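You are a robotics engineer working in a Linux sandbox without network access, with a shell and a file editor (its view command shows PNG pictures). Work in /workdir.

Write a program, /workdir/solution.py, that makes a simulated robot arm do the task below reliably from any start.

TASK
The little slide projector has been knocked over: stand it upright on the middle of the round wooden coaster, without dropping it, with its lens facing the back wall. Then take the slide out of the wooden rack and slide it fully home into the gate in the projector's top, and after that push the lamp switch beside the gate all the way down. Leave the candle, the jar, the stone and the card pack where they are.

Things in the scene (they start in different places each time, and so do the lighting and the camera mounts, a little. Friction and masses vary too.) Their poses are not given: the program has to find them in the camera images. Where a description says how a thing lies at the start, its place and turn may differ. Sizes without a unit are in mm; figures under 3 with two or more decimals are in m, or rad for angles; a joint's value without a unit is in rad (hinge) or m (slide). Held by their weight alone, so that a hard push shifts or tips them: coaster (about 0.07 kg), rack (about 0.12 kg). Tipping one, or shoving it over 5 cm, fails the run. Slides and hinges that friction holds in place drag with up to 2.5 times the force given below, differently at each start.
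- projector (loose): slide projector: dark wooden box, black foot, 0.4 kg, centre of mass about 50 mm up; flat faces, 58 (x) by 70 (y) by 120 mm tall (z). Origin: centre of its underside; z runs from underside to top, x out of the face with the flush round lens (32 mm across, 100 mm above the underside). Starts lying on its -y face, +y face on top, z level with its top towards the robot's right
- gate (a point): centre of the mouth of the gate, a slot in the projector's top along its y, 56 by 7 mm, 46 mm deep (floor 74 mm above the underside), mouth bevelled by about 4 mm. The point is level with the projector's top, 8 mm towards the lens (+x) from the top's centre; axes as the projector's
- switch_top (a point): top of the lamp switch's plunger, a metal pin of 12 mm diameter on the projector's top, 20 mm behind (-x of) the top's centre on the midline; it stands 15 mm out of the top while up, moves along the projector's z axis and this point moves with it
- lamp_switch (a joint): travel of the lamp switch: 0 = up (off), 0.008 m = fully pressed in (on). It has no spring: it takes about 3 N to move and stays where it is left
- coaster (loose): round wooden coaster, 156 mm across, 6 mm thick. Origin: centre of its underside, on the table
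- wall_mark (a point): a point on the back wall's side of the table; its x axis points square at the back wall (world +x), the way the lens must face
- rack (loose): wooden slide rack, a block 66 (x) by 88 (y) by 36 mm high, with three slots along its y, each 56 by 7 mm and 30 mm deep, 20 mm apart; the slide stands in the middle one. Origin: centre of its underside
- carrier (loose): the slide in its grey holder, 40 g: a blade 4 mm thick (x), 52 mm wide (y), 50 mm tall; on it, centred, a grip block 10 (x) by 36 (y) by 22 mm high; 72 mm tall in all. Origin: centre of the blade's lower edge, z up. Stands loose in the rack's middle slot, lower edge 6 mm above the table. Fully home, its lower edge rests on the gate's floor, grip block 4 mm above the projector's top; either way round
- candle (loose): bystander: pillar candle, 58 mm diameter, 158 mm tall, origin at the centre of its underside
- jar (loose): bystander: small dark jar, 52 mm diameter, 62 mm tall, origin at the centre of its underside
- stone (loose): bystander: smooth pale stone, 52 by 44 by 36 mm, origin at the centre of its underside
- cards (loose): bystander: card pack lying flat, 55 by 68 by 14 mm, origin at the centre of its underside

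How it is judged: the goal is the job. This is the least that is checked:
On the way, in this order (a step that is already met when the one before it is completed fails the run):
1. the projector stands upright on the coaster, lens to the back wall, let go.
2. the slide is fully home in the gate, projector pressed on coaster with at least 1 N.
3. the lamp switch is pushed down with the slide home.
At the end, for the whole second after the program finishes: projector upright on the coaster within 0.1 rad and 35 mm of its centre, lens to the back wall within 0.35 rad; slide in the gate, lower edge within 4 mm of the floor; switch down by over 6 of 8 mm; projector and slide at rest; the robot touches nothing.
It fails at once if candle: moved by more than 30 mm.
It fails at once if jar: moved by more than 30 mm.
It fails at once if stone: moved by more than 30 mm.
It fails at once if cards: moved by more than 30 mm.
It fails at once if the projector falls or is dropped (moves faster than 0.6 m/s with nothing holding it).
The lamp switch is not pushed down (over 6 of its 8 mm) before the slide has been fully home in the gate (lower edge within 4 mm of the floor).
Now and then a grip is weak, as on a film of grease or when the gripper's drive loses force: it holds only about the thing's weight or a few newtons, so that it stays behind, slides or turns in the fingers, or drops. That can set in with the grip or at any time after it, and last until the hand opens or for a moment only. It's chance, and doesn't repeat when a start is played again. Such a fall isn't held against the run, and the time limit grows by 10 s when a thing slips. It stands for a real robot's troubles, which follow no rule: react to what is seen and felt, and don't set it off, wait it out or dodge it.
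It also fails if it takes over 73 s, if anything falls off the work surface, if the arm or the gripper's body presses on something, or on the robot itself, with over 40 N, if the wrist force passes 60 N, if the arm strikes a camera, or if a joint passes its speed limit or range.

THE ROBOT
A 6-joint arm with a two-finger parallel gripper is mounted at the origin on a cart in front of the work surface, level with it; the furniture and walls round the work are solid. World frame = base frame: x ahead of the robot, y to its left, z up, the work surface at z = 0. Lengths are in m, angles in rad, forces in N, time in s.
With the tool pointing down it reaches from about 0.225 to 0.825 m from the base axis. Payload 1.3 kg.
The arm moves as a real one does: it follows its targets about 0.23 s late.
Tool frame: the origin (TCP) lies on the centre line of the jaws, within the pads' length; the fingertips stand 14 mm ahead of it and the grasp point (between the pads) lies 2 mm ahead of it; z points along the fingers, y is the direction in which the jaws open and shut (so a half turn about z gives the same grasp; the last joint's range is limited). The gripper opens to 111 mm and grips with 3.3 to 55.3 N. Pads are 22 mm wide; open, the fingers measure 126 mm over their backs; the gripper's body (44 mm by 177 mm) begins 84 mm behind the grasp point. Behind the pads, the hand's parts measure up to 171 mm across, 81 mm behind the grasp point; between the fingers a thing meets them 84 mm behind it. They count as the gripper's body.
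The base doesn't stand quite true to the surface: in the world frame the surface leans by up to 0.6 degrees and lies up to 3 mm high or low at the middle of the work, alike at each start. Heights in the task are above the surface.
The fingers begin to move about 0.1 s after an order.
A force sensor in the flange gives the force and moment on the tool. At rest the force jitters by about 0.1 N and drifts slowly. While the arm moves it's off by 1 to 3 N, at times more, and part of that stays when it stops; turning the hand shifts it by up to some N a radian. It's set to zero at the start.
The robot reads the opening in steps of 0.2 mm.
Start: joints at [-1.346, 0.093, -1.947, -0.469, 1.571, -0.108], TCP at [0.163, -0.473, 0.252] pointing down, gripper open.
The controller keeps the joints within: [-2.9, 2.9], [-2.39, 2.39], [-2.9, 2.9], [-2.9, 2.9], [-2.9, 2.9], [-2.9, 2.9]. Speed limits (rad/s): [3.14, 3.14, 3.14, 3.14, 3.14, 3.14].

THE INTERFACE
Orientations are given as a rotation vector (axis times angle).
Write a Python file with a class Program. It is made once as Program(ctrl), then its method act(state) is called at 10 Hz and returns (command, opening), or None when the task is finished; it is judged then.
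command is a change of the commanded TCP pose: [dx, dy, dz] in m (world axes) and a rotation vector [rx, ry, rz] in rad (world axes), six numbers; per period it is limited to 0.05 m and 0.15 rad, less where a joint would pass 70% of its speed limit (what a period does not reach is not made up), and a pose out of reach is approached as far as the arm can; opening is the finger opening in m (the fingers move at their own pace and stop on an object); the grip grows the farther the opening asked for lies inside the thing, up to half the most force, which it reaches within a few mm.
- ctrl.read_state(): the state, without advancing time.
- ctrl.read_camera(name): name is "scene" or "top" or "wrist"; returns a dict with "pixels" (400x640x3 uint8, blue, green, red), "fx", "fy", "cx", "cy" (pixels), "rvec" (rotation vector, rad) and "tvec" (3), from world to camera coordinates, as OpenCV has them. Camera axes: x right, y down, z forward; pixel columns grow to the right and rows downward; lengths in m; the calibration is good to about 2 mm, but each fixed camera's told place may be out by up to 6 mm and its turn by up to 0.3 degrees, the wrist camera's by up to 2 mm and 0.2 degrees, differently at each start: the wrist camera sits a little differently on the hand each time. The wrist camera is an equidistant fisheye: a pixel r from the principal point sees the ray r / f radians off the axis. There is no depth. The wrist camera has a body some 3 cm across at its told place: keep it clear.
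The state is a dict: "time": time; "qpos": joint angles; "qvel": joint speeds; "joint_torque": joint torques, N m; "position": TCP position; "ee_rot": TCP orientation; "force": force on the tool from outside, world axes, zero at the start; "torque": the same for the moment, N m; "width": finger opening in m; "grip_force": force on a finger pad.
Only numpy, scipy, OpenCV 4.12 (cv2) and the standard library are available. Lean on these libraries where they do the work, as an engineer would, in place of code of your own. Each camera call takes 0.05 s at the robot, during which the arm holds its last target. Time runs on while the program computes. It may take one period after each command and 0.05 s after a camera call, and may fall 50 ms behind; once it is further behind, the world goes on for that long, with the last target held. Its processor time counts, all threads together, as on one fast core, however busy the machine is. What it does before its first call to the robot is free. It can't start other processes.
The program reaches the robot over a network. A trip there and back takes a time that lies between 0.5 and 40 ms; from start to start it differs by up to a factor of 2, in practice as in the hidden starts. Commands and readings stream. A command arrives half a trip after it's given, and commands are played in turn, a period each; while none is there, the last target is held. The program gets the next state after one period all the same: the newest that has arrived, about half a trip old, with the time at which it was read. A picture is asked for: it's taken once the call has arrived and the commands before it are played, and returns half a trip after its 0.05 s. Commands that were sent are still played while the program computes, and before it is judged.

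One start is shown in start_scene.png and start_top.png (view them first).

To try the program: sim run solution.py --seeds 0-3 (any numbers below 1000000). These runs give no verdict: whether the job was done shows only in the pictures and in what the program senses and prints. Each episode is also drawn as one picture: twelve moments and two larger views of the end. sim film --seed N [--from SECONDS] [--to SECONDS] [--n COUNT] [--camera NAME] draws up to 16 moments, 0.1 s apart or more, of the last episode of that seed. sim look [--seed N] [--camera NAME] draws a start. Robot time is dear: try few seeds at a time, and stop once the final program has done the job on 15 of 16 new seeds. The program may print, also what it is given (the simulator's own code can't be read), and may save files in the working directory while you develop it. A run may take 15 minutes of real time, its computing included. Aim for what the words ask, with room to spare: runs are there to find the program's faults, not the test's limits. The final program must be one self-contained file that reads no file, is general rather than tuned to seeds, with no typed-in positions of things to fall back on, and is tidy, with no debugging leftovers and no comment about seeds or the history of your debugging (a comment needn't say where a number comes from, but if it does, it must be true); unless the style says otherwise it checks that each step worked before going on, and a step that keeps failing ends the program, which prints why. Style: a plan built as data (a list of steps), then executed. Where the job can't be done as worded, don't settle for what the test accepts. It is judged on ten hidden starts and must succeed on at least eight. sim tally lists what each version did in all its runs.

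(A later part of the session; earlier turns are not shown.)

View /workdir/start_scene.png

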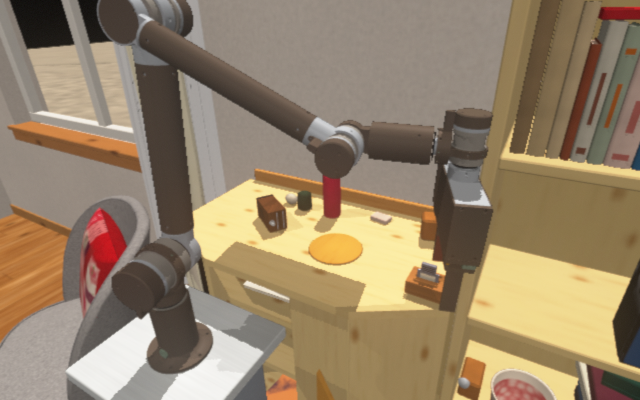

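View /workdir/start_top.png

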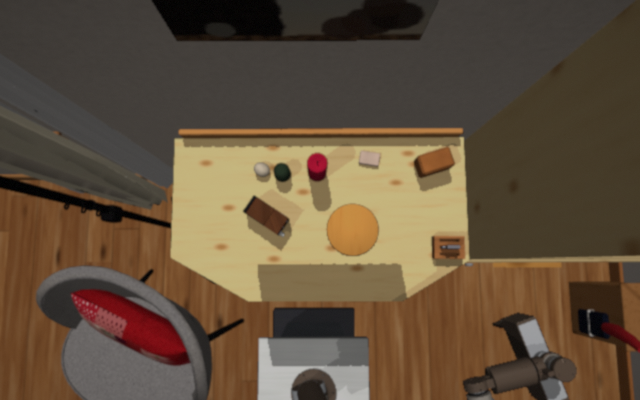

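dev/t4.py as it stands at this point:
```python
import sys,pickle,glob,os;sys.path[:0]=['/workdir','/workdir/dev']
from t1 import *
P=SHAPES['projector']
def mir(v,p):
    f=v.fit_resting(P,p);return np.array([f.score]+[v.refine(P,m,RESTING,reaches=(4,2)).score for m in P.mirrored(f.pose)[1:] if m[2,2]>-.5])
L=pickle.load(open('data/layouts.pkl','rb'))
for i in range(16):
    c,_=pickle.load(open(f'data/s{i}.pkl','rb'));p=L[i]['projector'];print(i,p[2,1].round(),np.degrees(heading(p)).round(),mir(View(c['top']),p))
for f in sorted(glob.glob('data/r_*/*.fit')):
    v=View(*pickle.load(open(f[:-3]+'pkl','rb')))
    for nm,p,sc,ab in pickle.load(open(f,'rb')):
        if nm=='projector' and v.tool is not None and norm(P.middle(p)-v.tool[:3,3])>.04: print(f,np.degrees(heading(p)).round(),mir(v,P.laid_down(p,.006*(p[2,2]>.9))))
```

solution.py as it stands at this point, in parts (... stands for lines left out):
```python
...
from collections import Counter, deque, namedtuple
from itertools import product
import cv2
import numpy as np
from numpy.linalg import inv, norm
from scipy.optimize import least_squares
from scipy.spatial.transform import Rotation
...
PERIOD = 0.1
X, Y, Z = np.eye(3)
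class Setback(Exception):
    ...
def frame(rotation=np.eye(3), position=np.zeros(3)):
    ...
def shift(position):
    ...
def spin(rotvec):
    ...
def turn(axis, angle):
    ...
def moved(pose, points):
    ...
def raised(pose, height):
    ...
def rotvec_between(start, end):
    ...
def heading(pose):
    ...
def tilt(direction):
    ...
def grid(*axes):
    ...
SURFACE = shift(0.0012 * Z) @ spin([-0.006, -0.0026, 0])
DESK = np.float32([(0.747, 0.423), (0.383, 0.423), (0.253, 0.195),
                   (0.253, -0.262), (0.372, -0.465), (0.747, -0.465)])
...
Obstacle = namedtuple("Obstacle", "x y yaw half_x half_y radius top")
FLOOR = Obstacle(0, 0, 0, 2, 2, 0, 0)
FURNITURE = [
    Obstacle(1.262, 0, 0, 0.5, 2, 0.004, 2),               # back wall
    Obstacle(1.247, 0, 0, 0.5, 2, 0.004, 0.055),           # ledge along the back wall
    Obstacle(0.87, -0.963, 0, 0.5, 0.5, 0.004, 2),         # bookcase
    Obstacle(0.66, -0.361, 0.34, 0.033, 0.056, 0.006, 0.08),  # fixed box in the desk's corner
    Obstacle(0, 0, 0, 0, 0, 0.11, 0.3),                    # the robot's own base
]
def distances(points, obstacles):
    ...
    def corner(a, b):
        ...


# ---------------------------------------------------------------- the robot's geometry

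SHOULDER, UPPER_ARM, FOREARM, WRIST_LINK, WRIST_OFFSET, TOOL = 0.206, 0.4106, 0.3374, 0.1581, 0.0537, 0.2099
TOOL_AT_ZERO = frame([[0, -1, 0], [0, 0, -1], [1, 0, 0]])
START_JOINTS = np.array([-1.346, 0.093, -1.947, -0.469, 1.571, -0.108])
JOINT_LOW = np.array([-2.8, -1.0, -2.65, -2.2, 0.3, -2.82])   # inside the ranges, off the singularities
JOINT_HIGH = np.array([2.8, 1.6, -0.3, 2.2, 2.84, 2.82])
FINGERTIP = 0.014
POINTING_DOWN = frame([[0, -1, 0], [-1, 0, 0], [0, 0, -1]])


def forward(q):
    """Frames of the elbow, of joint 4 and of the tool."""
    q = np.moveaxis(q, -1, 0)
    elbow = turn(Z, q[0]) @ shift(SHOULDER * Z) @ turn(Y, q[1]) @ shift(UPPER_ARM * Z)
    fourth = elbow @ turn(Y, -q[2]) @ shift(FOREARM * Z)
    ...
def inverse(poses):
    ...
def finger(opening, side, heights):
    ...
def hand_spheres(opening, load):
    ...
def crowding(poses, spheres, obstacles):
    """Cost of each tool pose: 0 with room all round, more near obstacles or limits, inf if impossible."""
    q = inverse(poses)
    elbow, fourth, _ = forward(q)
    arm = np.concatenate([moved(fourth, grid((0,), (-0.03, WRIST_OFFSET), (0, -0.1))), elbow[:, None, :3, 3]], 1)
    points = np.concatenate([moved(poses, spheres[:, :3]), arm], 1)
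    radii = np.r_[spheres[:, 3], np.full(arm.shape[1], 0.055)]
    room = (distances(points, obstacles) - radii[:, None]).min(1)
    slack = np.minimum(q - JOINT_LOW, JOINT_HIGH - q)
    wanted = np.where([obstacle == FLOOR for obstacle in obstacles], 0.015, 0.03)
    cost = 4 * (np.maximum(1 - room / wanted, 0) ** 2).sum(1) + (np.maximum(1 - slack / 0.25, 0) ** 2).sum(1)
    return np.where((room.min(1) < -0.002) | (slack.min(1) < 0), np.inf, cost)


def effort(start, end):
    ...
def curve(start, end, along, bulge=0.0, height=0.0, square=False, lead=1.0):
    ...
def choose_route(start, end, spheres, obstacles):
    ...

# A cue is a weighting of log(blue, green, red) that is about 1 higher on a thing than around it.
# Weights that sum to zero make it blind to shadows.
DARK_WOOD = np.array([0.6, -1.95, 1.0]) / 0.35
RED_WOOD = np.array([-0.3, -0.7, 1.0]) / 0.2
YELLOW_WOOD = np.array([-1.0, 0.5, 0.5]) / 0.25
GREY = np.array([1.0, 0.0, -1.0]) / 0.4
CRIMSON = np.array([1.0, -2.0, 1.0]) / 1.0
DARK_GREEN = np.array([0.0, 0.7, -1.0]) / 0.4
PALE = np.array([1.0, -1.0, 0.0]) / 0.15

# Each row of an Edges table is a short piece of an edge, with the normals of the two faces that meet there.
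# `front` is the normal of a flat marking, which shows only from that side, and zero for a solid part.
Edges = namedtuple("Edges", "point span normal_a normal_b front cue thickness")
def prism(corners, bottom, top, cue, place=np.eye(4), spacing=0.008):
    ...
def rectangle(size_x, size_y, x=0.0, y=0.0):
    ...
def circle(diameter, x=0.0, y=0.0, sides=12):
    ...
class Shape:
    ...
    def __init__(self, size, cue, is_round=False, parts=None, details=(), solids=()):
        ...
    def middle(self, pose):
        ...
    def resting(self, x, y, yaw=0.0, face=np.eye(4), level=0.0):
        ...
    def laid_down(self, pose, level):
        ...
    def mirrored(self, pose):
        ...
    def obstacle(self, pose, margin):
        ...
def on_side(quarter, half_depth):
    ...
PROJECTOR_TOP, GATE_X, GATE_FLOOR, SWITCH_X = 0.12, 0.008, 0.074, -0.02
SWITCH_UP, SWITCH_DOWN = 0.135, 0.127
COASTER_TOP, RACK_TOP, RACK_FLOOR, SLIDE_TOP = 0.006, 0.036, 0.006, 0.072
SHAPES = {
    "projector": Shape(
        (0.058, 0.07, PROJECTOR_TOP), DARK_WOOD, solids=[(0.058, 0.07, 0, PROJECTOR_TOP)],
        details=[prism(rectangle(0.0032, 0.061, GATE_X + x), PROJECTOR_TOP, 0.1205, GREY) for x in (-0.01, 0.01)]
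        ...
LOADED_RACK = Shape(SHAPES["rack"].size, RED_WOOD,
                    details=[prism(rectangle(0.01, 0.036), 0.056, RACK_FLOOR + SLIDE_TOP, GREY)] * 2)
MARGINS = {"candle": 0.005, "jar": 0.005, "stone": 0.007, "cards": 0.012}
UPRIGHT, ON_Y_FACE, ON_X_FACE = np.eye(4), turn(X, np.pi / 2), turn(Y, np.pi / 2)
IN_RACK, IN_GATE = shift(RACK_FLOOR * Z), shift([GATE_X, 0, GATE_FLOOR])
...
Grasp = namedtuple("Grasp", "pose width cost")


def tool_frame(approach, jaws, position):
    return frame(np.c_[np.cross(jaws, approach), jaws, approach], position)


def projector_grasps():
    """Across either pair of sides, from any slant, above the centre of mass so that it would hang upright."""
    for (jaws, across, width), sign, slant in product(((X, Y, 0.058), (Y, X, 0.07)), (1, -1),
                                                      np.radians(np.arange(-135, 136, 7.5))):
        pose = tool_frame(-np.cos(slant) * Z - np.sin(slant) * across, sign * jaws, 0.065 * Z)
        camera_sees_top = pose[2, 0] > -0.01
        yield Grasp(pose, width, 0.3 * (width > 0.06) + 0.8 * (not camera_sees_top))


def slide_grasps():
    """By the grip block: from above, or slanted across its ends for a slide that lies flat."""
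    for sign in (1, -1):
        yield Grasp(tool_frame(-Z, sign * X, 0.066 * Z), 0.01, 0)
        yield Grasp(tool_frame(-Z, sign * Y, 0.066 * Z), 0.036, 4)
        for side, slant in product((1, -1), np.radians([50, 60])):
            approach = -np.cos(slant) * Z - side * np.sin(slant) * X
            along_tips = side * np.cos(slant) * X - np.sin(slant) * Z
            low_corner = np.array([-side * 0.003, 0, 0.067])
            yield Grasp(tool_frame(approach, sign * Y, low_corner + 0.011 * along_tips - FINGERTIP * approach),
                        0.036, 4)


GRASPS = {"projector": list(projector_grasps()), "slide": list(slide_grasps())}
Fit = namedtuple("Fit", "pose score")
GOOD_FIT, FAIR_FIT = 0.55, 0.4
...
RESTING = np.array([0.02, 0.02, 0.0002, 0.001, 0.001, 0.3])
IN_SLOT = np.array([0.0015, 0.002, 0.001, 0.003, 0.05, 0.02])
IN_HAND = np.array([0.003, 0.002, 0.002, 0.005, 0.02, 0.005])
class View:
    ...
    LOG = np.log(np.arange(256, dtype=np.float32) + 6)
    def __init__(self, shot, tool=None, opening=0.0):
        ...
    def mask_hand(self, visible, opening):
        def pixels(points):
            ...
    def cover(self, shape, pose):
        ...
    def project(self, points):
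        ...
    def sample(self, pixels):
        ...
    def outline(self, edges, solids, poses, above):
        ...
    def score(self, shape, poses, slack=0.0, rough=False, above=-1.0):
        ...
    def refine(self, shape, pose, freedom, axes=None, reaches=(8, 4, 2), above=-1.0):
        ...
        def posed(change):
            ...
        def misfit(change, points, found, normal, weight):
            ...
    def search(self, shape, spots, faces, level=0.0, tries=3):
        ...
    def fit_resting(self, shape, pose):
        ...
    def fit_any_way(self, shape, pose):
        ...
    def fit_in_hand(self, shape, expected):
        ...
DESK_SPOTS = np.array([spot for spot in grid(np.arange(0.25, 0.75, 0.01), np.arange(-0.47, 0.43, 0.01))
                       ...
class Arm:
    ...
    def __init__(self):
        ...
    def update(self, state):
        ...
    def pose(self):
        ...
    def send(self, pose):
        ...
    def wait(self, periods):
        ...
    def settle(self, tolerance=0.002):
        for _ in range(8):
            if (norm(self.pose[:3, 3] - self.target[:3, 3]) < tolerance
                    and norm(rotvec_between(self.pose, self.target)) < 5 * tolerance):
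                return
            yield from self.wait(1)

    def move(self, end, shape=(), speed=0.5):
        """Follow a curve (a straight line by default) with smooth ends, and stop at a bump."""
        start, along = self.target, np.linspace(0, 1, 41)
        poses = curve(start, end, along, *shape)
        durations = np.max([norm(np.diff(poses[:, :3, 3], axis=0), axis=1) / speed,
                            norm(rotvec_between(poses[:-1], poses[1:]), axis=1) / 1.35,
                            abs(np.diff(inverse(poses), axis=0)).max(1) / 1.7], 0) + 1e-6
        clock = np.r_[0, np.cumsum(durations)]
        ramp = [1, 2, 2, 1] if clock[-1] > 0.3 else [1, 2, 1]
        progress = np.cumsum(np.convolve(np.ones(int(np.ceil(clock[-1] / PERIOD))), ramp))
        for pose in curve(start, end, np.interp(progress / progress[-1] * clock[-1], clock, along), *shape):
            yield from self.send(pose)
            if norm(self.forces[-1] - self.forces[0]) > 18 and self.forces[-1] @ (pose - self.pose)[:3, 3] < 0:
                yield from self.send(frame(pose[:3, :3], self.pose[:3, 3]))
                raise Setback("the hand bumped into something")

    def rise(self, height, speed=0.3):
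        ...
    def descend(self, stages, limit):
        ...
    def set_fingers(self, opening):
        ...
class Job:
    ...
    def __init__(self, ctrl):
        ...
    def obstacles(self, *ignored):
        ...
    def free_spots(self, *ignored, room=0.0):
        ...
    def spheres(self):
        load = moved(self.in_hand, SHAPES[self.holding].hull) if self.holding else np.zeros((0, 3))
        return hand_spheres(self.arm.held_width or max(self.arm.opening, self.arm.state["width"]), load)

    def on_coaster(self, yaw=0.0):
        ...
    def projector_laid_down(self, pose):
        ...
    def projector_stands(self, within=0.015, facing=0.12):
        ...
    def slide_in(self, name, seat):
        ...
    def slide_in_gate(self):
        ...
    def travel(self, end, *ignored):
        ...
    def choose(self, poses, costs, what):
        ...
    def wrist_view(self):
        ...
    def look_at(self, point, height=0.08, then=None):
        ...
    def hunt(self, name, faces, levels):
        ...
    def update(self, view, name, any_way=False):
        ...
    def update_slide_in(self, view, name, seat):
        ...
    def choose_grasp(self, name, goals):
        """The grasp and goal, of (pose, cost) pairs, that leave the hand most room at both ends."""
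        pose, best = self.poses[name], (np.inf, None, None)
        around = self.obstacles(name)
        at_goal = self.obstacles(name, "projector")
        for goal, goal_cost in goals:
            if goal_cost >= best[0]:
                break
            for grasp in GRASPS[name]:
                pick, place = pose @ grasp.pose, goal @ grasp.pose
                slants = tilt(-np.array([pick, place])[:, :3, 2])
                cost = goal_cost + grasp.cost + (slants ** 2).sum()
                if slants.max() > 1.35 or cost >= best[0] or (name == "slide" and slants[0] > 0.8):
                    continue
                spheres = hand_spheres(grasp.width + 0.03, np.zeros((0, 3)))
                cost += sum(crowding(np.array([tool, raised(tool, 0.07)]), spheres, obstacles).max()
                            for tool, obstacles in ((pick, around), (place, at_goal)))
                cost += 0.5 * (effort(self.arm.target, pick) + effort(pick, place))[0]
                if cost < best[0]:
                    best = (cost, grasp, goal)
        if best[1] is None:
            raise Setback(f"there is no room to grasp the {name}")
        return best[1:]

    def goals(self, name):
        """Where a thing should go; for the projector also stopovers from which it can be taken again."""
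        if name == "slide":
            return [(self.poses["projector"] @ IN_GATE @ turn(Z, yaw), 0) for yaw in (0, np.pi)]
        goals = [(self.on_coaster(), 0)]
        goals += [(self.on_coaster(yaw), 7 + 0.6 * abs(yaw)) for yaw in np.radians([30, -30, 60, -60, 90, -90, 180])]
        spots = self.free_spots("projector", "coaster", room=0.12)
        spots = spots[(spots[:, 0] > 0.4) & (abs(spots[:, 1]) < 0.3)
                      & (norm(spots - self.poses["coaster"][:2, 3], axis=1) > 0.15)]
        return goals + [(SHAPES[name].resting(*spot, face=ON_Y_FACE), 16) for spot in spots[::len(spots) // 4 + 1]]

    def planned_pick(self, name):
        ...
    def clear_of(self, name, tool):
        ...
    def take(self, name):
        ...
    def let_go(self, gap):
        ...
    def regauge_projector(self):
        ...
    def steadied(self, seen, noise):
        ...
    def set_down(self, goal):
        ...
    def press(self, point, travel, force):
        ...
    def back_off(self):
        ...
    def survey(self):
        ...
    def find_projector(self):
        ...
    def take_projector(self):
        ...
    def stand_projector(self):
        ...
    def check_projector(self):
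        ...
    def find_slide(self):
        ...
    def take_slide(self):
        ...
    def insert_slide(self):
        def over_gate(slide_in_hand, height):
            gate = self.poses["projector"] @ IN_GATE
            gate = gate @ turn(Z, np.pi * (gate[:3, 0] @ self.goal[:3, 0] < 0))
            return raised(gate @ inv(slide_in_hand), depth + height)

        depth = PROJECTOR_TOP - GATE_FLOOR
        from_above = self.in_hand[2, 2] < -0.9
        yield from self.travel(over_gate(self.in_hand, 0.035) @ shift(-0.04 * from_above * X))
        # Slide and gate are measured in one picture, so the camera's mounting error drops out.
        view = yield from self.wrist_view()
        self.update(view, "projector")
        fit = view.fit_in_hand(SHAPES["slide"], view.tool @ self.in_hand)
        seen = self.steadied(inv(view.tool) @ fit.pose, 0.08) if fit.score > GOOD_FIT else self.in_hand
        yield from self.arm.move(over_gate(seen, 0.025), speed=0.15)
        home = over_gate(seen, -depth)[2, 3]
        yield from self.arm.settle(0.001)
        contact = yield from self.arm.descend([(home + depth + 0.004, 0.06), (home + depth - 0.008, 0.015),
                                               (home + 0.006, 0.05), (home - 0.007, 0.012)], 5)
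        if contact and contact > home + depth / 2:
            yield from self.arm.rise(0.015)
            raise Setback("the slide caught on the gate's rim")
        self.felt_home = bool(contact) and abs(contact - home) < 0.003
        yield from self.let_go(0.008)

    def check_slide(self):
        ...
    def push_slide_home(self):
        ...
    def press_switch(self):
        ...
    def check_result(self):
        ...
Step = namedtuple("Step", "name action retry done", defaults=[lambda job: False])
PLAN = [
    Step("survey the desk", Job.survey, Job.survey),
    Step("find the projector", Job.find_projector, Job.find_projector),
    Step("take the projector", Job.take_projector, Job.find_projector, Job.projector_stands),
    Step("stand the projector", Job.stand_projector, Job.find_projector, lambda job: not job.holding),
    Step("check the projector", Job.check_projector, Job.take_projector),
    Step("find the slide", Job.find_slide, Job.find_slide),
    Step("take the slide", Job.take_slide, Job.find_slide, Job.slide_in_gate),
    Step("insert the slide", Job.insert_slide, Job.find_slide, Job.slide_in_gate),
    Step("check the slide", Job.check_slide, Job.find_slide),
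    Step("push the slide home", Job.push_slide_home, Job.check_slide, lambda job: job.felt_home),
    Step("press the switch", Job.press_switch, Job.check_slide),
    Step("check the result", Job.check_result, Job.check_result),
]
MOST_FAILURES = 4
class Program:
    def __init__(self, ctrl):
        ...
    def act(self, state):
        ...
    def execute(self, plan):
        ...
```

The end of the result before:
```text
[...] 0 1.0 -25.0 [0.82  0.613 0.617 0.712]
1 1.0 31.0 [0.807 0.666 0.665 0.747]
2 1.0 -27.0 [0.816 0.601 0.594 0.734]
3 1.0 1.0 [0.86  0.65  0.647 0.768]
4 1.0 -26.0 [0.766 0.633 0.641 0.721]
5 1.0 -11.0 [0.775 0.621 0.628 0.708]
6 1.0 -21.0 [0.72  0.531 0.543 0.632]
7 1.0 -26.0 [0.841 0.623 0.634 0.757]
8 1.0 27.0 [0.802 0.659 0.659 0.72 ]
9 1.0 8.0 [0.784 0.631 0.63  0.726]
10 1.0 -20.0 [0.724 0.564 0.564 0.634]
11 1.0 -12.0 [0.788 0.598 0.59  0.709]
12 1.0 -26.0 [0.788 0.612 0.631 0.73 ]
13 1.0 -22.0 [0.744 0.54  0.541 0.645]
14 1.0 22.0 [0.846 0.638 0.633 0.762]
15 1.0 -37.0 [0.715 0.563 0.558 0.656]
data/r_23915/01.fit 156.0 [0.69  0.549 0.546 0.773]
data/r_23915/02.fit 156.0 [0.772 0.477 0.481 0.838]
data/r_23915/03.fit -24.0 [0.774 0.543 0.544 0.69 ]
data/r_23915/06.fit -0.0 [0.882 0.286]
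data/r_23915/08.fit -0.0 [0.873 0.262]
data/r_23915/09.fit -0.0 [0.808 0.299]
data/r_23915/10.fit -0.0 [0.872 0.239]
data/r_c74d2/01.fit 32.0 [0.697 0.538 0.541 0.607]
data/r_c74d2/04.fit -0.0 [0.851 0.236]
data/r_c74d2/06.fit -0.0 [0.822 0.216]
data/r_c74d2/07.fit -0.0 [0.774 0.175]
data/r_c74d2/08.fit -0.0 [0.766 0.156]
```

```bash
cd /workdir; sed -i 's|CRIMSON = np.array(\[1.0, -2.0, 1.0\]) / 1.0|CRIMSON = np.array([1.0, -2.0, 1.0]) / 0.7|' solution.py; cat > dev/mock.py <<'E'
import sys,pickle,time,io,contextlib;sys.path.insert(0,'/workdir')
import solution as S
from solution import *
np.set_printoptions(precision=3,suppress=True,linewidth=170)
def layout(seed,mode):
    L=pickle.load(open('/workdir/data/layouts.pkl','rb'))
    if seed<16 and not mode:return L[seed]
    r=np.random.default_rng(seed);U=r.uniform;P={}
    R={'coaster':(.44,.64,-.23,.04),'projector':(.40,.64,.09,.29),'rack':(.34,.58,-.39,-.2),'candle':(.55,.70,-.13,.14),'jar':(.62,.7,.05,.3),'stone':(.53,.7,.15,.3),'cards':(.58,.69,-.22,-.03)}
    for n,(a,b,c,d) in R.items():
        for _ in range(300):
            face,yaw=(ON_Y_FACE if n=='projector' else UPRIGHT),U(-.65,.65)
            if n=='projector' and mode=='proj':
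                face=[ON_Y_FACE,turn(X,-np.pi/2),UPRIGHT,ON_X_FACE,turn(Z,np.pi)@turn(X,np.pi/2)@turn(Z,np.pi/2)][r.choice(5,p=[.3,.3,.2,.1,.1])];yaw=U(-1,1) if seed%2 else U(-3,3)
            p=SHAPES[n].resting(U(a,b),U(c,d),yaw,face)
            pts=moved(p,SHAPES[n].edges.point)*(1,1,0)
            if distances(pts,FURNITURE+[SHAPES[k].obstacle(v,0) for k,v in P.items()]).min()>(.03 if n=='candle' and 0 else .02):break
        else:return layout(seed+100000,mode)
        P[n]=p
    P['slide']=P['rack']@IN_RACK
    if mode=='slide':
        P['projector']=SHAPES['projector'].resting(*P['coaster'][:2,3],level=.006)
        while 1:
            c=P['coaster'][:2,3]+U(0,1)*(P['rack']-P['coaster'])[:2,3]+r.normal(size=2)*.04
            p=SHAPES['slide'].resting(*c,U(-3.14,3.14),ON_X_FACE)
            if distances(moved(p,SHAPES['slide'].hull),FURNITURE+[SHAPES[k].obstacle(v,0) for k,v in P.items() if k not in('slide','coaster')]).min()>.005:break
        P['slide']=p
    return P
class FV:
    def __init__(s,t):s.tool=t
    def fit_in_hand(s,sh,e):return Fit(e,.9)
def survey(j):
    j.poses=dict(j.truth);yield from j.arm.wait(6)
def wv(j):
    yield from j.arm.wait(5);return FV(j.arm.pose)
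Job.wrist_view=wv;Job.update=lambda *a,**k:True
Job.update_slide_in=lambda j,v,n,seat:j.slide_in(n,seat)
def hunt(j,*a):yield from j.arm.wait(1)
Job.hunt=hunt
_d=Arm.descend
def desc(a,st,lim):
    h={3:st[-1][0]+(.012 if st[-1][1]>.01 else .008),5:st[-1][0]+.007,11:st[-1][0]+.012,7:st[-1][0]+.010}.get(lim)
    yield from _d(a,st if h is None else st[:-1]+[(h,st[-1][1])],99);return h
Arm.descend=desc
_cg=Job.choose_grasp
def cg(j,*a):
    g=_cg(j,*a);j.w=g[0].width;return g
Job.choose_grasp=cg
PLAN[0]=PLAN[0]._replace(action=survey,retry=survey)
def run(a):
    seed,mode=a
    p=Program(None);j=p.job;j.truth=layout(seed,mode);j.w=0;t=0;room=1;o=io.StringIO();c=time.process_time();qm=0;q0=None
    with contextlib.redirect_stdout(o):
        while 1:
            T=j.arm.target;w=j.arm.opening
            if w<j.w and (j.holding or abs(w-max(j.w-.015,0))<1e-6):w=j.w
            r=p.act(dict(time=t,position=T[:3,3],ee_rot=Rotation.from_matrix(T[:3,:3]).as_rotvec(),force=np.zeros(3),width=w))
            if r is None:break
            t+=.1;sp=j.spheres();q=inverse(j.arm.target[None])[0]
            if q0 is not None:qm=max(qm,abs(q-q0).max()*10,norm(r[0][3:])/.15*2.19,norm(r[0][:3])/.05*2.19,99*(abs(q).max()>2.88))
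            q0=q
            room=min(room,(distances(moved(j.arm.target,sp[:,:3]),FURNITURE+[SHAPES[k].obstacle(j.poses[k],0) for k in MARGINS])-sp[:,3:]).min())
    return seed,t,room,qm,o.getvalue()
if __name__=='__main__':
    from multiprocessing import Pool
    mode=sys.argv[3] if len(sys.argv)>3 else ''
    R=Pool(4).map(run,[(i,mode) for i in range(int(sys.argv[1]),int(sys.argv[2]))])
    for s,t,room,qm,o in R:
        if s<16 and not mode or 'Done' not in o or room<.002 or qm>2.19 or t>50:print(s,'%.1f room %.3f q %.2f'%(t,room,qm),o.replace('\n',' | ')[-230:].replace("check the projector: the projector does not yet stand on the coaster's middle, facing the wall",'AGAIN'))
    print('ok',np.mean(['Done' in r[4] for r in R]),'times',np.percentile([r[1] for r in R],[10,50,75,90,100]))
E
export OMP_NUM_THREADS=1; time python3 dev/mock.py 0 200
```

```text
0 29.1 room 0.015 q 2.06 Done after 29.1 s. | 
1 27.4 room 0.008 q 2.14 Done after 27.4 s. | 
2 37.4 room 0.014 q 2.14 12.7 s, AGAIN | Done after 37.4 s. | 
3 30.5 room 0.019 q 2.09 Done after 30.5 s. | 
4 40.4 room 0.010 q 2.13 14.5 s, AGAIN | Done after 40.4 s. | 
5 27.6 room 0.014 q 2.15 Done after 27.6 s. | 
6 28.1 room 0.009 q 2.08 Done after 28.1 s. | 
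7 34.7 room 0.019 q 2.04 13.1 s, AGAIN | Done after 34.7 s. | 
8 27.5 room 0.075 q 2.13 Done after 27.5 s. | 
9 30.5 room 0.015 q 2.14 Done after 30.5 s. | 
10 27.2 room 0.003 q 2.15 Done after 27.2 s. | 
11 27.9 room 0.011 q 2.10 Done after 27.9 s. | 
12 34.8 room 0.017 q 2.04 13.2 s, AGAIN | Done after 34.8 s. | 
13 30.5 room 0.018 q 2.18 Done after 30.5 s. | 
14 28.0 room 0.023 q 1.97 Done after 28.0 s. | 
15 30.7 room 0.017 q 2.12 Done after 30.7 s. | 
25 26.5 room 0.001 q 2.14 Done after 26.5 s. | 
30 27.8 room 0.009 q 2.19 Done after 27.8 s. | 
40 5.9 room 0.073 q 1.95 there is no room to grasp the projector | 5.1 s, take the projector: there is no room to grasp the projector | 5.9 s, take the projector: there is no room to grasp the projector | Giving up: 'take the projector' failed 4 times. | 
43 28.2 room 0.000 q 1.95 Done after 28.2 s. | 
49 5.5 room 0.040 q 1.96 there is no room to grasp the projector | 4.7 s, take the projector: there is no room to grasp the projector | 5.5 s, take the projector: there is no room to grasp the projector | Giving up: 'take the projector' failed 4 times. | 
74 5.7 room 0.056 q 1.96 there is no room to grasp the projector | 4.9 s, take the projector: there is no room to grasp the projector | 5.7 s, take the projector: there is no room to grasp the projector | Giving up: 'take the projector' failed 4 times. | 
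147 5.5 room 0.048 q 1.96 there is no room to grasp the projector | 4.7 s, take the projector: there is no room to grasp the projector | 5.5 s, take the projector: there is no room to grasp the projector | Giving up: 'take the projector' failed 4 times. | 
153 16.9 room 0.018 q 2.10 .3 s, take the slide: there is no room to grasp the slide | 16.1 s, take the slide: there is no room to grasp the slide | 16.9 s, take the slide: there is no room to grasp the slide | Giving up: 'take the slide' failed 4 times. | 
155 5.3 room 0.033 q 2.15 there is no room to grasp the projector | 4.5 s, take the projector: there is no room to grasp the projector | 5.3 s, take the projector: there is no room to grasp the projector | Giving up: 'take the projector' failed 4 times. | 
158 5.8 room 0.037 q 2.17 there is no room to grasp the projector | 5.0 s, take the projector: there is no room to grasp the projector | 5.8 s, take the projector: there is no room to grasp the projector | Giving up: 'take the projector' failed 4 times. | 
181 5.5 room 0.042 q 1.96 there is no room to grasp the projector | 4.7 s, take the projector: there is no room to grasp the projector | 5.5 s, take the projector: there is no room to grasp the projector | Giving up: 'take the projector' failed 4 times. | 
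183 5.9 room 0.064 q 1.95 there is no room to grasp the projector | 5.1 s, take the projector: there is no room to grasp the projector | 5.9 s, take the projector: there is no room to grasp the projector | Giving up: 'take the projector' failed 4 times. | 
192 5.7 room 0.059 q 1.96 there is no room to grasp the projector | 4.9 s, take the projector: there is no room to grasp the projector | 5.7 s, take the projector: there is no room to grasp the projector | Giving up: 'take the projector' failed 4 times. | 
197 16.7 room 0.045 q 2.18 .1 s, take the slide: there is no room to grasp the slide | 15.9 s, take the slide: there is no room to grasp the slide | 16.7 s, take the slide: there is no room to grasp the slide | Giving up: 'take the slide' failed 4 times. | 
ok 0.945 times [26.8 28.1 34.8 37.9 41.3]

real	0m37.232s
user	2m14.360s
sys	0m3.404s
```

```bash
cd /workdir; python3 - <<'E'
s=open('solution.py').read()
i=s.index("def projector_grasps");j=s.index("def slide_grasps")
s=s[:i]+'''def projector_grasps():
    """Across either pair of sides, from any slant; best just above the centre of mass, so that it hangs upright."""
    extremes = np.vstack([SHAPES["projector"].hull, grid((-0.026, -0.014), (-0.006, 0.006), (SWITCH_UP,))])
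    for (height, cost), (jaws, across, width), sign, slant in product(
            ((0.065, 0), (0.035, 3), (0.085, 4)), ((X, Y, 0.058), (Y, X, 0.07)), (1, -1),
            np.radians(np.arange(-150, 151, 7.5))):
        pose = tool_frame(-np.cos(slant) * Z - np.sin(slant) * across, sign * jaws, height * Z)
        clears_palm = moved(inv(pose), extremes)[:, 2].min() > -0.075
        camera_sees_top = pose[2, 0] > -0.01
        if clears_palm:
            yield Grasp(pose, width, cost + 0.3 * (width > 0.06) + 0.8 * (not camera_sees_top))


'''+s[j:]
i=s.index("        pose, best = self.poses[name], (np.inf");j=s.index("    def goals(")
s=s[:i]+'''        grasps = GRASPS[name]
        holds, best = np.array([grasp.pose for grasp in grasps]), (np.inf, None, None)
        spheres = hand_spheres(0.088 if name == "projector" else 0.05, NO_LOAD)

        def cost_at(tools, obstacles, most_slant):
            slants = tilt(-tools[:, :3, 2])
            costs, usable = np.full(len(tools), np.inf), slants < most_slant
            if usable.any():
                costs[usable] = slants[usable] ** 2 + np.maximum(
                    *(crowding(raised(tools[usable], height), spheres, obstacles) for height in (0, 0.07)))
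            return costs

        picks = self.poses[name] @ holds
        pick_costs = (cost_at(picks, self.obstacles(name), 1.35 if name == "projector" else 0.8)
                      + [grasp.cost for grasp in grasps] + 0.5 * effort(self.arm.target, picks))
        for goal, goal_cost in goals:
            usable = np.flatnonzero(goal_cost + pick_costs < best[0])
            if len(usable):
                places = goal @ holds[usable]
                costs = (goal_cost + pick_costs[usable] + 0.5 * effort(picks[usable], places)
                         + cost_at(places, self.obstacles(name, "projector"), 1.35))
                if costs.min() < best[0]:
                    best = (costs.min(), grasps[usable[costs.argmin()]], goal)
        if best[1] is None:
            raise Setback(f"there is no room to grasp the {name}")
        return best[1:]

'''+s[j:]
s=s.replace("np.zeros((0, 3))","NO_LOAD").replace("FINGERTIP = 0.014\n","FINGERTIP = 0.014\nNO_LOAD = np.zeros((0, 3))\n")
s=s.replace("speed=0.5)","speed=0.45)").replace("else 0.5)","else 0.45)")
open('solution.py','w').write(s)
E
cat > dev/m2.py <<'E'
import sys;sys.path.insert(0,'/workdir/dev')
from mock import *
for a in sys.argv[2:]:
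    P=layout(int(a),sys.argv[1].strip('-'));print(a,{k:(*SHAPES[k].middle(v)[:2].round(3).tolist(),round(heading(v),2)) for k,v in P.items() if k in('candle','jar','projector','rack','coaster','slide')})
E
export OMP_NUM_THREADS=1; python3 dev/mock.py 16 200; python3 dev/m2.py - 40 49 74 153 197
```

```text
25 26.7 room 0.001 q 1.96 Done after 26.7 s. | 
43 28.2 room 0.000 q 1.95 Done after 28.2 s. | 
49 5.5 room 0.040 q 1.96 there is no room to grasp the projector | 4.7 s, take the projector: there is no room to grasp the projector | 5.5 s, take the projector: there is no room to grasp the projector | Giving up: 'take the projector' failed 4 times. | 
153 17.1 room 0.018 q 1.92 .5 s, take the slide: there is no room to grasp the slide | 16.3 s, take the slide: there is no room to grasp the slide | 17.1 s, take the slide: there is no room to grasp the slide | Giving up: 'take the slide' failed 4 times. | 
197 17.0 room 0.045 q 1.96 .4 s, take the slide: there is no room to grasp the slide | 16.2 s, take the slide: there is no room to grasp the slide | 17.0 s, take the slide: there is no room to grasp the slide | Giving up: 'take the slide' failed 4 times. | 
ok 0.9836956521739131 times [27.03 28.2  34.95 38.34 44.6 ]
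40 {'coaster': (0.579, 0.024, np.float64(0.3)), 'projector': (0.566, 0.275, np.float64(-0.57)), 'rack': (0.421, -0.276, np.float64(-0.03)), 'candle': (0.556, -0.117, np.float64(0.18)), 'jar': (0.637, 0.244, np.float64(-0.23)), 'slide': (0.421, -0.275, np.float64(-0.03))}
49 {'coaster': (0.559, -0.124, np.float64(-0.18)), 'projector': (0.557, 0.093, np.float64(0.16)), 'rack': (0.344, -0.363, np.float64(0.09)), 'candle': (0.637, 0.106, np.float64(0.44)), 'jar': (0.681, 0.181, np.float64(-0.42)), 'slide': (0.344, -0.363, np.float64(0.09))}
74 {'coaster': (0.544, -0.047, np.float64(0.51)), 'projector': (0.535, 0.195, np.float64(0.22)), 'rack': (0.52, -0.206, np.float64(-0.64)), 'candle': (0.627, 0.13, np.float64(0.36)), 'jar': (0.632, 0.276, np.float64(-0.62)), 'slide': (0.519, -0.206, np.float64(-0.64))}
153 {'coaster': (0.549, -0.2, np.float64(0.57)), 'projector': (0.492, 0.28, np.float64(0.46)), 'rack': (0.432, -0.373, np.float64(0.45)), 'candle': (0.679, 0.113, np.float64(0.5)), 'jar': (0.672, 0.233, np.float64(0.13)), 'slide': (0.432, -0.373, np.float64(0.45))}
197 {'coaster': (0.597, -0.014, np.float64(0.56)), 'projector': (0.477, 0.267, np.float64(0.09)), 'rack': (0.345, -0.388, np.float64(0.63)), 'candle': (0.677, -0.118, np.float64(0.47)), 'jar': (0.693, 0.274, np.float64(-0.17)), 'slide': (0.345, -0.388, np.float64(0.63))}
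```

```bash
cd /workdir; python3 - <<'E'
s=open('solution.py').read()
def rep(a,b):
    global s
    assert s.count(a)==1,(s.count(a),a); s=s.replace(a,b)
rep('''        yield Grasp(tool_frame(-Z, sign * X, 0.066 * Z), 0.01, 0)
''','''        for slant in (0, 0.22, -0.22, 0.44, -0.44):
            approach = -np.cos(slant) * Z - np.sin(slant) * Y
            yield Grasp(tool_frame(approach, sign * X, (0.066 + 0.008 * abs(slant)) * Z), 0.01, 7 * abs(slant))
''')
rep('''        from_above = self.in_hand[2, 2] < -0.9
        yield from self.travel(over_gate(self.in_hand, 0.035) @ shift(-0.04 * from_above * X))
''','''        hover = over_gate(self.in_hand, 0.035)
        if tilt(-hover[:3, 2]) < 0.5:    # stand back, so that the hand doesn't hide the gate
            hover = shift(-0.04 * hover[:3, 0] * (1, 1, 0)) @ hover
        yield from self.travel(hover)
''')
rep("0.3, -2.82])","0.3, -2.85])");rep("2.84, 2.82])","2.84, 2.85])")
rep("cost = 4 * (np","cost = 5.5 * (np")
open('solution.py','w').write(s)
E
export OMP_NUM_THREADS=1; python3 dev/mock.py 0 260 | tail -n +3; echo PROJ; python3 dev/mock.py 0 100 proj; echo SLIDE;  python3 dev/mock.py 0 60 slide
```

```text
2 37.6 room 0.014 q 1.94 12.9 s, AGAIN | Done after 37.6 s. | 
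3 30.6 room 0.019 q 1.93 Done after 30.6 s. | 
4 42.9 room 0.016 q 1.97 14.6 s, AGAIN | Done after 42.9 s. | 
5 27.8 room 0.014 q 1.91 Done after 27.8 s. | 
6 28.3 room 0.024 q 1.95 Done after 28.3 s. | 
7 27.3 room 0.016 q 1.87 Done after 27.3 s. | 
8 27.8 room 0.075 q 1.88 Done after 27.8 s. | 
9 31.3 room 0.023 q 1.91 Done after 31.3 s. | 
10 27.5 room 0.003 q 1.97 Done after 27.5 s. | 
11 28.2 room 0.011 q 1.89 Done after 28.2 s. | 
12 36.0 room 0.017 q 1.91 13.7 s, AGAIN | Done after 36.0 s. | 
13 30.8 room 0.023 q 1.96 Done after 30.8 s. | 
14 28.1 room 0.023 q 1.96 Done after 28.1 s. | 
15 31.3 room 0.024 q 1.93 Done after 31.3 s. | 
49 5.5 room 0.040 q 1.96 there is no room to grasp the projector | 4.7 s, take the projector: there is no room to grasp the projector | 5.5 s, take the projector: there is no room to grasp the projector | Giving up: 'take the projector' failed 4 times. | 
ok 0.9961538461538462 times [27.19  28.3   34.825 38.01  44.6  ]
PROJ
7 0.6 room 0.107 q 0.00  is no clear route | 0.6 s, find the projector: there is no clear route | 0.6 s, find the projector: there is no clear route | 0.6 s, find the projector: there is no clear route | Giving up: 'find the projector' failed 4 times. | 
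12 6.2 room 0.030 q 1.93 there is no room to grasp the projector | 5.4 s, take the projector: there is no room to grasp the projector | 6.2 s, take the projector: there is no room to grasp the projector | Giving up: 'take the projector' failed 4 times. | 
60 0.6 room 0.107 q 0.00 no room to look | 0.6 s, find the projector: there is no room to look | 0.6 s, find the projector: there is no room to look | 0.6 s, find the projector: there is no room to look | Giving up: 'find the projector' failed 4 times. | 
66 36.2 room 0.001 q 1.97 14.7 s, AGAIN | Done after 36.2 s. | 
91 30.6 room 0.001 q 1.95 Done after 30.6 s. | 
ok 0.97 times [25.98  28.45  31.825 38.1   41.5  ]
SLIDE
0 11.5 room 0.031 q 1.93 7.1 s, take the slide: there is no room to grasp the slide | 9.3 s, take the slide: there is no room to grasp the slide | 11.5 s, take the slide: there is no room to grasp the slide | Giving up: 'take the slide' failed 4 times. | 
2 21.9 room -0.000 q 1.95 Done after 21.9 s. | 
3 11.7 room 0.062 q 1.97 7.3 s, take the slide: there is no room to grasp the slide | 9.5 s, take the slide: there is no room to grasp the slide | 11.7 s, take the slide: there is no room to grasp the slide | Giving up: 'take the slide' failed 4 times. | 
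4 11.8 room 0.045 q 1.96 7.4 s, take the slide: there is no room to grasp the slide | 9.6 s, take the slide: there is no room to grasp the slide | 11.8 s, take the slide: there is no room to grasp the slide | Giving up: 'take the slide' failed 4 times. | 
5 12.3 room 0.031 q 1.92 .9 s, take the slide: there is no room to grasp the slide | 10.1 s, take the slide: there is no room to grasp the slide | 12.3 s, take the slide: there is no room to grasp the slide | Giving up: 'take the slide' failed 4 times. | 
6 11.5 room 0.038 q 1.84 7.1 s, take the slide: there is no room to grasp the slide | 9.3 s, take the slide: there is no room to grasp the slide | 11.5 s, take the slide: there is no room to grasp the slide | Giving up: 'take the slide' failed 4 times. | 
7 11.9 room 0.029 q 1.96 7.5 s, take the slide: there is no room to grasp the slide | 9.7 s, take the slide: there is no room to grasp the slide | 11.9 s, take the slide: there is no room to grasp the slide | Giving up: 'take the slide' failed 4 times. | 
8 11.6 room 0.029 q 1.84 7.2 s, take the slide: there is no room to grasp the slide | 9.4 s, take the slide: there is no room to grasp the slide | 11.6 s, take the slide: there is no room to grasp the slide | Giving up: 'take the slide' failed 4 times. | 
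9 22.1 room 0.002 q 1.95 Done after 22.1 s. | 
10 9.2 room 0.028 q 1.97  7.4 s, take the slide: there is no room to grasp the slide | 8.3 s, take the slide: there is no room to grasp the slide | 9.2 s, take the slide: there is no room to grasp the slide | Giving up: 'take the slide' failed 4 times. | 
11 11.6 room 0.039 q 1.97 7.2 s, take the slide: there is no room to grasp the slide | 9.4 s, take the slide: there is no room to grasp the slide | 11.6 s, take the slide: there is no room to grasp the slide | Giving up: 'take the slide' failed 4 times. | 
12 11.6 room 0.029 q 1.88 7.2 s, take the slide: there is no room to grasp the slide | 9.4 s, take the slide: there is no room to grasp the slide | 11.6 s, take the slide: there is no room to grasp the slide | Giving up: 'take the slide' failed 4 times. | 
13 11.8 room 0.033 q 1.96 7.4 s, take the slide: there is no room to grasp the slide | 9.6 s, take the slide: there is no room to grasp the slide | 11.8 s, take the slide: there is no room to grasp the slide | Giving up: 'take the slide' failed 4 times. | 
14 11.6 room 0.051 q 1.97 7.2 s, take the slide: there is no room to grasp the slide | 9.4 s, take the slide: there is no room to grasp the slide | 11.6 s, take the slide: there is no room to grasp the slide | Giving up: 'take the slide' failed 4 times. | 
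15 11.5 room 0.048 q 1.88 7.1 s, take the slide: there is no room to grasp the slide | 9.3 s, take the slide: there is no room to grasp the slide | 11.5 s, take the slide: there is no room to grasp the slide | Giving up: 'take the slide' failed 4 times. | 
16 11.3 room 0.051 q 1.86 6.9 s, take the slide: there is no room to grasp the slide | 9.1 s, take the slide: there is no room to grasp the slide | 11.3 s, take the slide: there is no room to grasp the slide | Giving up: 'take the slide' failed 4 times. | 
17 11.6 room 0.057 q 1.84 7.2 s, take the slide: there is no room to grasp the slide | 9.4 s, take the slide: there is no room to grasp the slide | 11.6 s, take the slide: there is no room to grasp the slide | Giving up: 'take the slide' failed 4 times. | 
18 11.5 room 0.036 q 1.86 7.1 s, take the slide: there is no room to grasp the slide | 9.3 s, take the slide: there is no room to grasp the slide | 11.5 s, take the slide: there is no room to grasp the slide | Giving up: 'take the slide' failed 4 times. | 
20 11.4 room 0.045 q 1.87 7.0 s, take the slide: there is no room to grasp the slide | 9.2 s, take the slide: there is no room to grasp the slide | 11.4 s, take the slide: there is no room to grasp the slide | Giving up: 'take the slide' failed 4 times. | 
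21 12.1 room 0.042 q 1.97 7.5 s, take the slide: there is no room to grasp the slide | 9.9 s, take the slide: there is no room to grasp the slide | 12.1 s, take the slide: there is no room to grasp the slide | Giving up: 'take the slide' failed 4 times. | 
22 11.3 room 0.031 q 1.82 6.9 s, take the slide: there is no room to grasp the slide | 9.1 s, take the slide: there is no room to grasp the slide | 11.3 s, take the slide: there is no room to grasp the slide | Giving up: 'take the slide' failed 4 times. | 
23 11.3 room 0.045 q 1.90 6.9 s, take the slide: there is no room to grasp the slide | 9.1 s, take the slide: there is no room to grasp the slide | 11.3 s, take the slide: there is no room to grasp the slide | Giving up: 'take the slide' failed 4 times. | 
24 11.6 room 0.042 q 1.97 7.2 s, take the slide: there is no room to grasp the slide | 9.4 s, take the slide: there is no room to grasp the slide | 11.6 s, take the slide: there is no room to grasp the slide | Giving up: 'take the slide' failed 4 times. | 
25 11.4 room 0.051 q 1.82 7.0 s, take the slide: there is no room to grasp the slide | 9.2 s, take the slide: there is no room to grasp the slide | 11.4 s, take the slide: there is no room to grasp the slide | Giving up: 'take the slide' failed 4 times. | 
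26 11.5 room 0.032 q 1.93 7.1 s, take the slide: there is no room to grasp the slide | 9.3 s, take the slide: there is no room to grasp the slide | 11.5 s, take the slide: there is no room to grasp the slide | Giving up: 'take the slide' failed 4 times. | 
27 11.2 room 0.032 q 1.97 6.8 s, take the slide: there is no room to grasp the slide | 9.0 s, take the slide: there is no room to grasp the slide | 11.2 s, take the slide: there is no room to grasp the slide | Giving up: 'take the slide' failed 4 times. | 
28 11.6 room 0.029 q 1.96 7.2 s, take the slide: there is no room to grasp the slide | 9.4 s, take the slide: there is no room to grasp the slide | 11.6 s, take the slide: there is no room to grasp the slide | Giving up: 'take the slide' failed 4 times. | 
29 11.6 room 0.028 q 1.88 7.2 s, take the slide: there is no room to grasp the slide | 9.4 s, take the slide: there is no room to grasp the slide | 11.6 s, take the slide: there is no room to grasp the slide | Giving up: 'take the slide' failed 4 times. | 
30 11.3 room 0.051 q 1.86 6.9 s, take the slide: there is no room to grasp the slide | 9.1 s, take the slide: there is no room to grasp the slide | 11.3 s, take the slide: there is no room to grasp the slide | Giving up: 'take the slide' failed 4 times. | 
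31 12.4 room 0.063 q 1.97 .6 s, take the slide: there is no room to grasp the slide | 10.0 s, take the slide: there is no room to grasp the slide | 12.4 s, take the slide: there is no room to grasp the slide | Giving up: 'take the slide' failed 4 times. | 
32 11.5 room 0.027 q 1.84 7.1 s, take the slide: there is no room to grasp the slide | 9.3 s, take the slide: there is no room to grasp the slide | 11.5 s, take the slide: there is no room to grasp the slide | Giving up: 'take the slide' failed 4 times. | 
33 11.8 room 0.048 q 1.96 7.4 s, take the slide: there is no room to grasp the slide | 9.6 s, take the slide: there is no room to grasp the slide | 11.8 s, take the slide: there is no room to grasp the slide | Giving up: 'take the slide' failed 4 times. | 
34 11.5 room 0.036 q 1.87 7.1 s, take the slide: there is no room to grasp the slide | 9.3 s, take the slide: there is no room to grasp the slide | 11.5 s, take the slide: there is no room to grasp the slide | Giving up: 'take the slide' failed 4 times. | 
35 11.8 room 0.032 q 1.96 7.4 s, take the slide: there is no room to grasp the slide | 9.6 s, take the slide: there is no room to grasp the slide | 11.8 s, take the slide: there is no room to grasp the slide | Giving up: 'take the slide' failed 4 times. | 
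36 11.9 room 0.054 q 1.96 7.5 s, take the slide: there is no room to grasp the slide | 9.7 s, take the slide: there is no room to grasp the slide | 11.9 s, take the slide: there is no room to grasp the slide | Giving up: 'take the slide' failed 4 times. | 
37 11.3 room 0.038 q 1.90 6.9 s, take the slide: there is no room to grasp the slide | 9.1 s, take the slide: there is no room to grasp the slide | 11.3 s, take the slide: there is no room to grasp the slide | Giving up: 'take the slide' failed 4 times. | 
38 11.7 room 0.057 q 1.97 7.3 s, take the slide: there is no room to grasp the slide | 9.5 s, take the slide: there is no room to grasp the slide | 11.7 s, take the slide: there is no room to grasp the slide | Giving up: 'take the slide' failed 4 times. | 
39 11.3 room 0.051 q 1.88 6.9 s, take the slide: there is no room to grasp the slide | 9.1 s, take the slide: there is no room to grasp the slide | 11.3 s, take the slide: there is no room to grasp the slide | Giving up: 'take the slide' failed 4 times. | 
40 7.7 room 0.036 q 1.94  5.9 s, take the slide: there is no room to grasp the slide | 6.8 s, take the slide: there is no room to grasp the slide | 7.7 s, take the slide: there is no room to grasp the slide | Giving up: 'take the slide' failed 4 times. | 
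41 11.6 room 0.031 q 1.86 7.2 s, take the slide: there is no room to grasp the slide | 9.4 s, take the slide: there is no room to grasp the slide | 11.6 s, take the slide: there is no room to grasp the slide | Giving up: 'take the slide' failed 4 times. | 
42 12.0 room 0.050 q 1.96 7.6 s, take the slide: there is no room to grasp the slide | 9.8 s, take the slide: there is no room to grasp the slide | 12.0 s, take the slide: there is no room to grasp the slide | Giving up: 'take the slide' failed 4 times. | 
43 10.9 room 0.037 q 1.94 6.5 s, take the slide: there is no room to grasp the slide | 8.7 s, take the slide: there is no room to grasp the slide | 10.9 s, take the slide: there is no room to grasp the slide | Giving up: 'take the slide' failed 4 times. | 
44 12.0 room 0.044 q 1.91 7.4 s, take the slide: there is no room to grasp the slide | 9.8 s, take the slide: there is no room to grasp the slide | 12.0 s, take the slide: there is no room to grasp the slide | Giving up: 'take the slide' failed 4 times. | 
45 11.7 room 0.048 q 1.97 7.3 s, take the slide: there is no room to grasp the slide | 9.5 s, take the slide: there is no room to grasp the slide | 11.7 s, take the slide: there is no room to grasp the slide | Giving up: 'take the slide' failed 4 times. | 
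46 11.9 room 0.049 q 1.91 7.5 s, take the slide: there is no room to grasp the slide | 9.7 s, take the slide: there is no room to grasp the slide | 11.9 s, take the slide: there is no room to grasp the slide | Giving up: 'take the slide' failed 4 times. | 
47 11.9 room 0.031 q 1.90 7.5 s, take the slide: there is no room to grasp the slide | 9.7 s, take the slide: there is no room to grasp the slide | 11.9 s, take the slide: there is no room to grasp the slide | Giving up: 'take the slide' failed 4 times. | 
48 11.6 room 0.030 q 1.97 7.2 s, take the slide: there is no room to grasp the slide | 9.4 s, take the slide: there is no room to grasp the slide | 11.6 s, take the slide: there is no room to grasp the slide | Giving up: 'take the slide' failed 4 times. | 
49 11.6 room 0.027 q 1.84 7.2 s, take the slide: there is no room to grasp the slide | 9.4 s, take the slide: there is no room to grasp the slide | 11.6 s, take the slide: there is no room to grasp the slide | Giving up: 'take the slide' failed 4 times. | 
50 11.9 room 0.031 q 1.93 7.5 s, take the slide: there is no room to grasp the slide | 9.7 s, take the slide: there is no room to grasp the slide | 11.9 s, take the slide: there is no room to grasp the slide | Giving up: 'take the slide' failed 4 times. | 
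51 11.3 room 0.035 q 1.89 6.9 s, take the slide: there is no room to grasp the slide | 9.1 s, take the slide: there is no room to grasp the slide | 11.3 s, take the slide: there is no room to grasp the slide | Giving up: 'take the slide' failed 4 times. | 
52 11.7 room 0.031 q 1.97 7.3 s, take the slide: there is no room to grasp the slide | 9.5 s, take the slide: there is no room to grasp the slide | 11.7 s, take the slide: there is no room to grasp the slide | Giving up: 'take the slide' failed 4 times. | 
53 11.5 room 0.051 q 1.88 7.1 s, take the slide: there is no room to grasp the slide | 9.3 s, take the slide: there is no room to grasp the slide | 11.5 s, take the slide: there is no room to grasp the slide | Giving up: 'take the slide' failed 4 times. | 
54 11.3 room 0.045 q 1.87 6.9 s, take the slide: there is no room to grasp the slide | 9.1 s, take the slide: there is no room to grasp the slide | 11.3 s, take the slide: there is no room to grasp the slide | Giving up: 'take the slide' failed 4 times. | 
55 11.5 room 0.033 q 1.82 7.1 s, take the slide: there is no room to grasp the slide | 9.3 s, take the slide: there is no room to grasp the slide | 11.5 s, take the slide: there is no room to grasp the slide | Giving up: 'take the slide' failed 4 times. | 
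56 11.9 room 0.073 q 1.96 7.5 s, take the slide: there is no room to grasp the slide | 9.7 s, take the slide: there is no room to grasp the slide | 11.9 s, take the slide: there is no room to grasp the slide | Giving up: 'take the slide' failed 4 times. | 
57 12.2 room 0.048 q 1.96 .8 s, take the slide: there is no room to grasp the slide | 10.0 s, take the slide: there is no room to grasp the slide | 12.2 s, take the slide: there is no room to grasp the slide | Giving up: 'take the slide' failed 4 times. | 
58 11.6 room 0.036 q 1.88 7.2 s, take the slide: there is no room to grasp the slide | 9.4 s, take the slide: there is no room to grasp the slide | 11.6 s, take the slide: there is no room to grasp the slide | Giving up: 'take the slide' failed 4 times. | 
59 11.5 room 0.027 q 1.86 7.1 s, take the slide: there is no room to grasp the slide | 9.3 s, take the slide: there is no room to grasp the slide | 11.5 s, take the slide: there is no room to grasp the slide | Giving up: 'take the slide' failed 4 times. | 
ok 0.06666666666666667 times [11.3  11.6  11.9  12.21 22.4 ]
```

```bash
cd /workdir; cat > dev/m3.py <<'E'
import sys;sys.path.insert(0,'/workdir/dev')
from mock import *
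for s in (0,3,4,5):
  j=Job(None);j.poses=layout(s,'slide');sp=hand_spheres(.05,NO_LOAD);print(s,j.poses['slide'][:3,3],j.poses['slide'][:3,2],j.poses['coaster'][:3,3])
  for g in GRASPS['slide']:
    p=j.poses['slide']@g.pose
    if tilt(-p[:3,2])<.8:
        o=j.obstacles('slide');r=(distances(moved(p,sp[:,:3]),o)-sp[:,3:]).min(0)
        print(crowding(p[None],sp,o),r.argmin(),r.min().round(3),inverse(p[None]),[(crowding((G@g.pose)[None],sp,j.obstacles('slide','projector')),inverse((G@g.pose)[None])) for G,_ in j.goals('slide')])
E
python3 dev/m3.py
```

```text
0 [ 0.507 -0.355  0.01 ] [-0.578  0.816 -0.006] [ 0.494 -0.219  0.004]
[inf] 7 -0.022 [[-0.576  1.022 -2.254 -2.373  1.328  0.294]] [(array([inf]), array([[-0.726,  0.71 , -2.424, -2.296,  2.102,  2.621]])), (array([3.413]), array([[-0.386,  0.753, -1.126,  0.524,  1.275, -0.252]]))]
[inf] 7 -0.024 [[-0.602  0.884 -2.25  -2.066  1.394  0.307]] [(array([inf]), array([[-0.763,  0.895, -2.389, -2.615,  2.211,  2.693]])), (array([inf]), array([[-0.376,  0.882, -0.925,  0.775,  1.245, -0.191]]))]
[inf] 7 -0.022 [[-0.576  1.022 -2.254 -2.373  1.328 -2.848]] [(array([inf]), array([[-0.726,  0.71 , -2.424, -2.296,  2.102, -0.521]])), (array([inf]), array([[-0.386,  0.753, -1.126,  0.524,  1.275,  2.889]]))]
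[inf] 7 -0.024 [[-0.602  0.884 -2.25  -2.066  1.394 -2.835]] [(array([inf]), array([[-0.763,  0.895, -2.389, -2.615,  2.211, -0.449]])), (array([inf]), array([[-0.376,  0.882, -0.925,  0.775,  1.245,  2.951]]))]
3 [ 0.417 -0.183  0.008] [-0.145  0.989 -0.006] [ 0.487 -0.014  0.003]
[inf] 7 -0.027 [[-0.091  0.84  -2.531 -1.999  0.89   1.264]] [(array([inf]), array([[-0.206,  0.803, -2.588, -2.685,  1.725,  3.004]])), (array([2.179]), array([[-0.098,  0.661, -1.286,  0.491,  1.492, -0.059]]))]
[inf] 7 -0.019 [[-0.173  0.739 -2.532 -1.883  1.071  1.206]] [(array([inf]), array([[-0.222,  1.008, -2.541, -3.018,  1.76 ,  3.025]])), (array([inf]), array([[-0.095,  0.783, -1.113,  0.717,  1.485, -0.043]]))]
[inf] 7 -0.027 [[-0.091  0.84  -2.531 -1.999  0.89  -1.877]] [(array([inf]), array([[-0.206,  0.803, -2.588, -2.685,  1.725, -0.138]])), (array([inf]), array([[-0.098,  0.661, -1.286,  0.491,  1.492,  3.083]]))]
[inf] 7 -0.019 [[-0.173  0.739 -2.532 -1.883  1.071 -1.936]] [(array([inf]), array([[-0.222,  1.008, -2.541, -3.018,  1.76 , -0.117]])), (array([inf]), array([[-0.095,  0.783, -1.113,  0.717,  1.485,  3.099]]))]
4 [ 0.474 -0.041  0.008] [1.    0.002 0.003] [0.542 0.034 0.002]
[inf] 9 -0.027 [[-0.137  0.785 -1.465  0.011  1.477  3.038]] [(array([inf]), array([[-0.049,  0.772, -2.417, -2.493,  1.605,  3.105]])), (array([inf]), array([[-0.025,  0.803, -1.022,  0.615,  1.548, -0.012]]))]
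[inf] 9 -0.021 [[-0.144  0.7   -1.652 -0.266  1.493  3.017]] [(array([inf]), array([[-0.053,  0.946, -2.377, -2.802,  1.614,  3.11 ]])), (array([inf]), array([[-0.025,  0.946, -0.795,  0.874,  1.546, -0.007]]))]
[inf] 9 -0.027 [[-0.137  0.785 -1.465  0.011  1.477 -0.104]] [(array([inf]), array([[-0.049,  0.772, -2.417, -2.493,  1.605, -0.036]])), (array([inf]), array([[-0.025,  0.803, -1.022,  0.615,  1.548,  3.13 ]]))]
[inf] 9 -0.021 [[-0.144  0.7   -1.652 -0.266  1.493 -0.124]] [(array([inf]), array([[-0.053,  0.946, -2.377, -2.802,  1.614, -0.032]])), (array([inf]), array([[-0.025,  0.946, -0.795,  0.874,  1.546,  3.134]]))]
5 [ 0.423 -0.375  0.01 ] [ 0.055  0.998 -0.006] [ 0.602 -0.091  0.003]
[2.892] 0 0.006 [[-0.494  0.881 -2.267 -1.926  0.946  1.019]] [(array([inf]), array([[-0.325,  0.771, -2.226, -2.276,  1.814,  2.925]])), (array([inf]), array([[-0.181,  1.01 , -0.614,  0.808,  1.429, -0.113]]))]
[3.253] 0 0.006 [[-0.556  0.781 -2.261 -1.748  1.113  1.005]] [(array([inf]), array([[-0.341,  0.921, -2.192, -2.567,  1.862,  2.962]])), (array([inf]), array([[-0.177,  1.324, -0.   ,  1.284,  1.415, -0.084]]))]
[2.892] 0 0.006 [[-0.494  0.881 -2.267 -1.926  0.946 -2.122]] [(array([inf]), array([[-0.325,  0.771, -2.226, -2.276,  1.814, -0.217]])), (array([inf]), array([[-0.181,  1.01 , -0.614,  0.808,  1.429,  3.029]]))]
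[3.253] 0 0.006 [[-0.556  0.781 -2.261 -1.748  1.113 -2.137]] [(array([inf]), array([[-0.341,  0.921, -2.192, -2.567,  1.862, -0.18 ]])), (array([inf]), array([[-0.177,  1.324, -0.   ,  1.284,  1.415,  3.057]]))]
```

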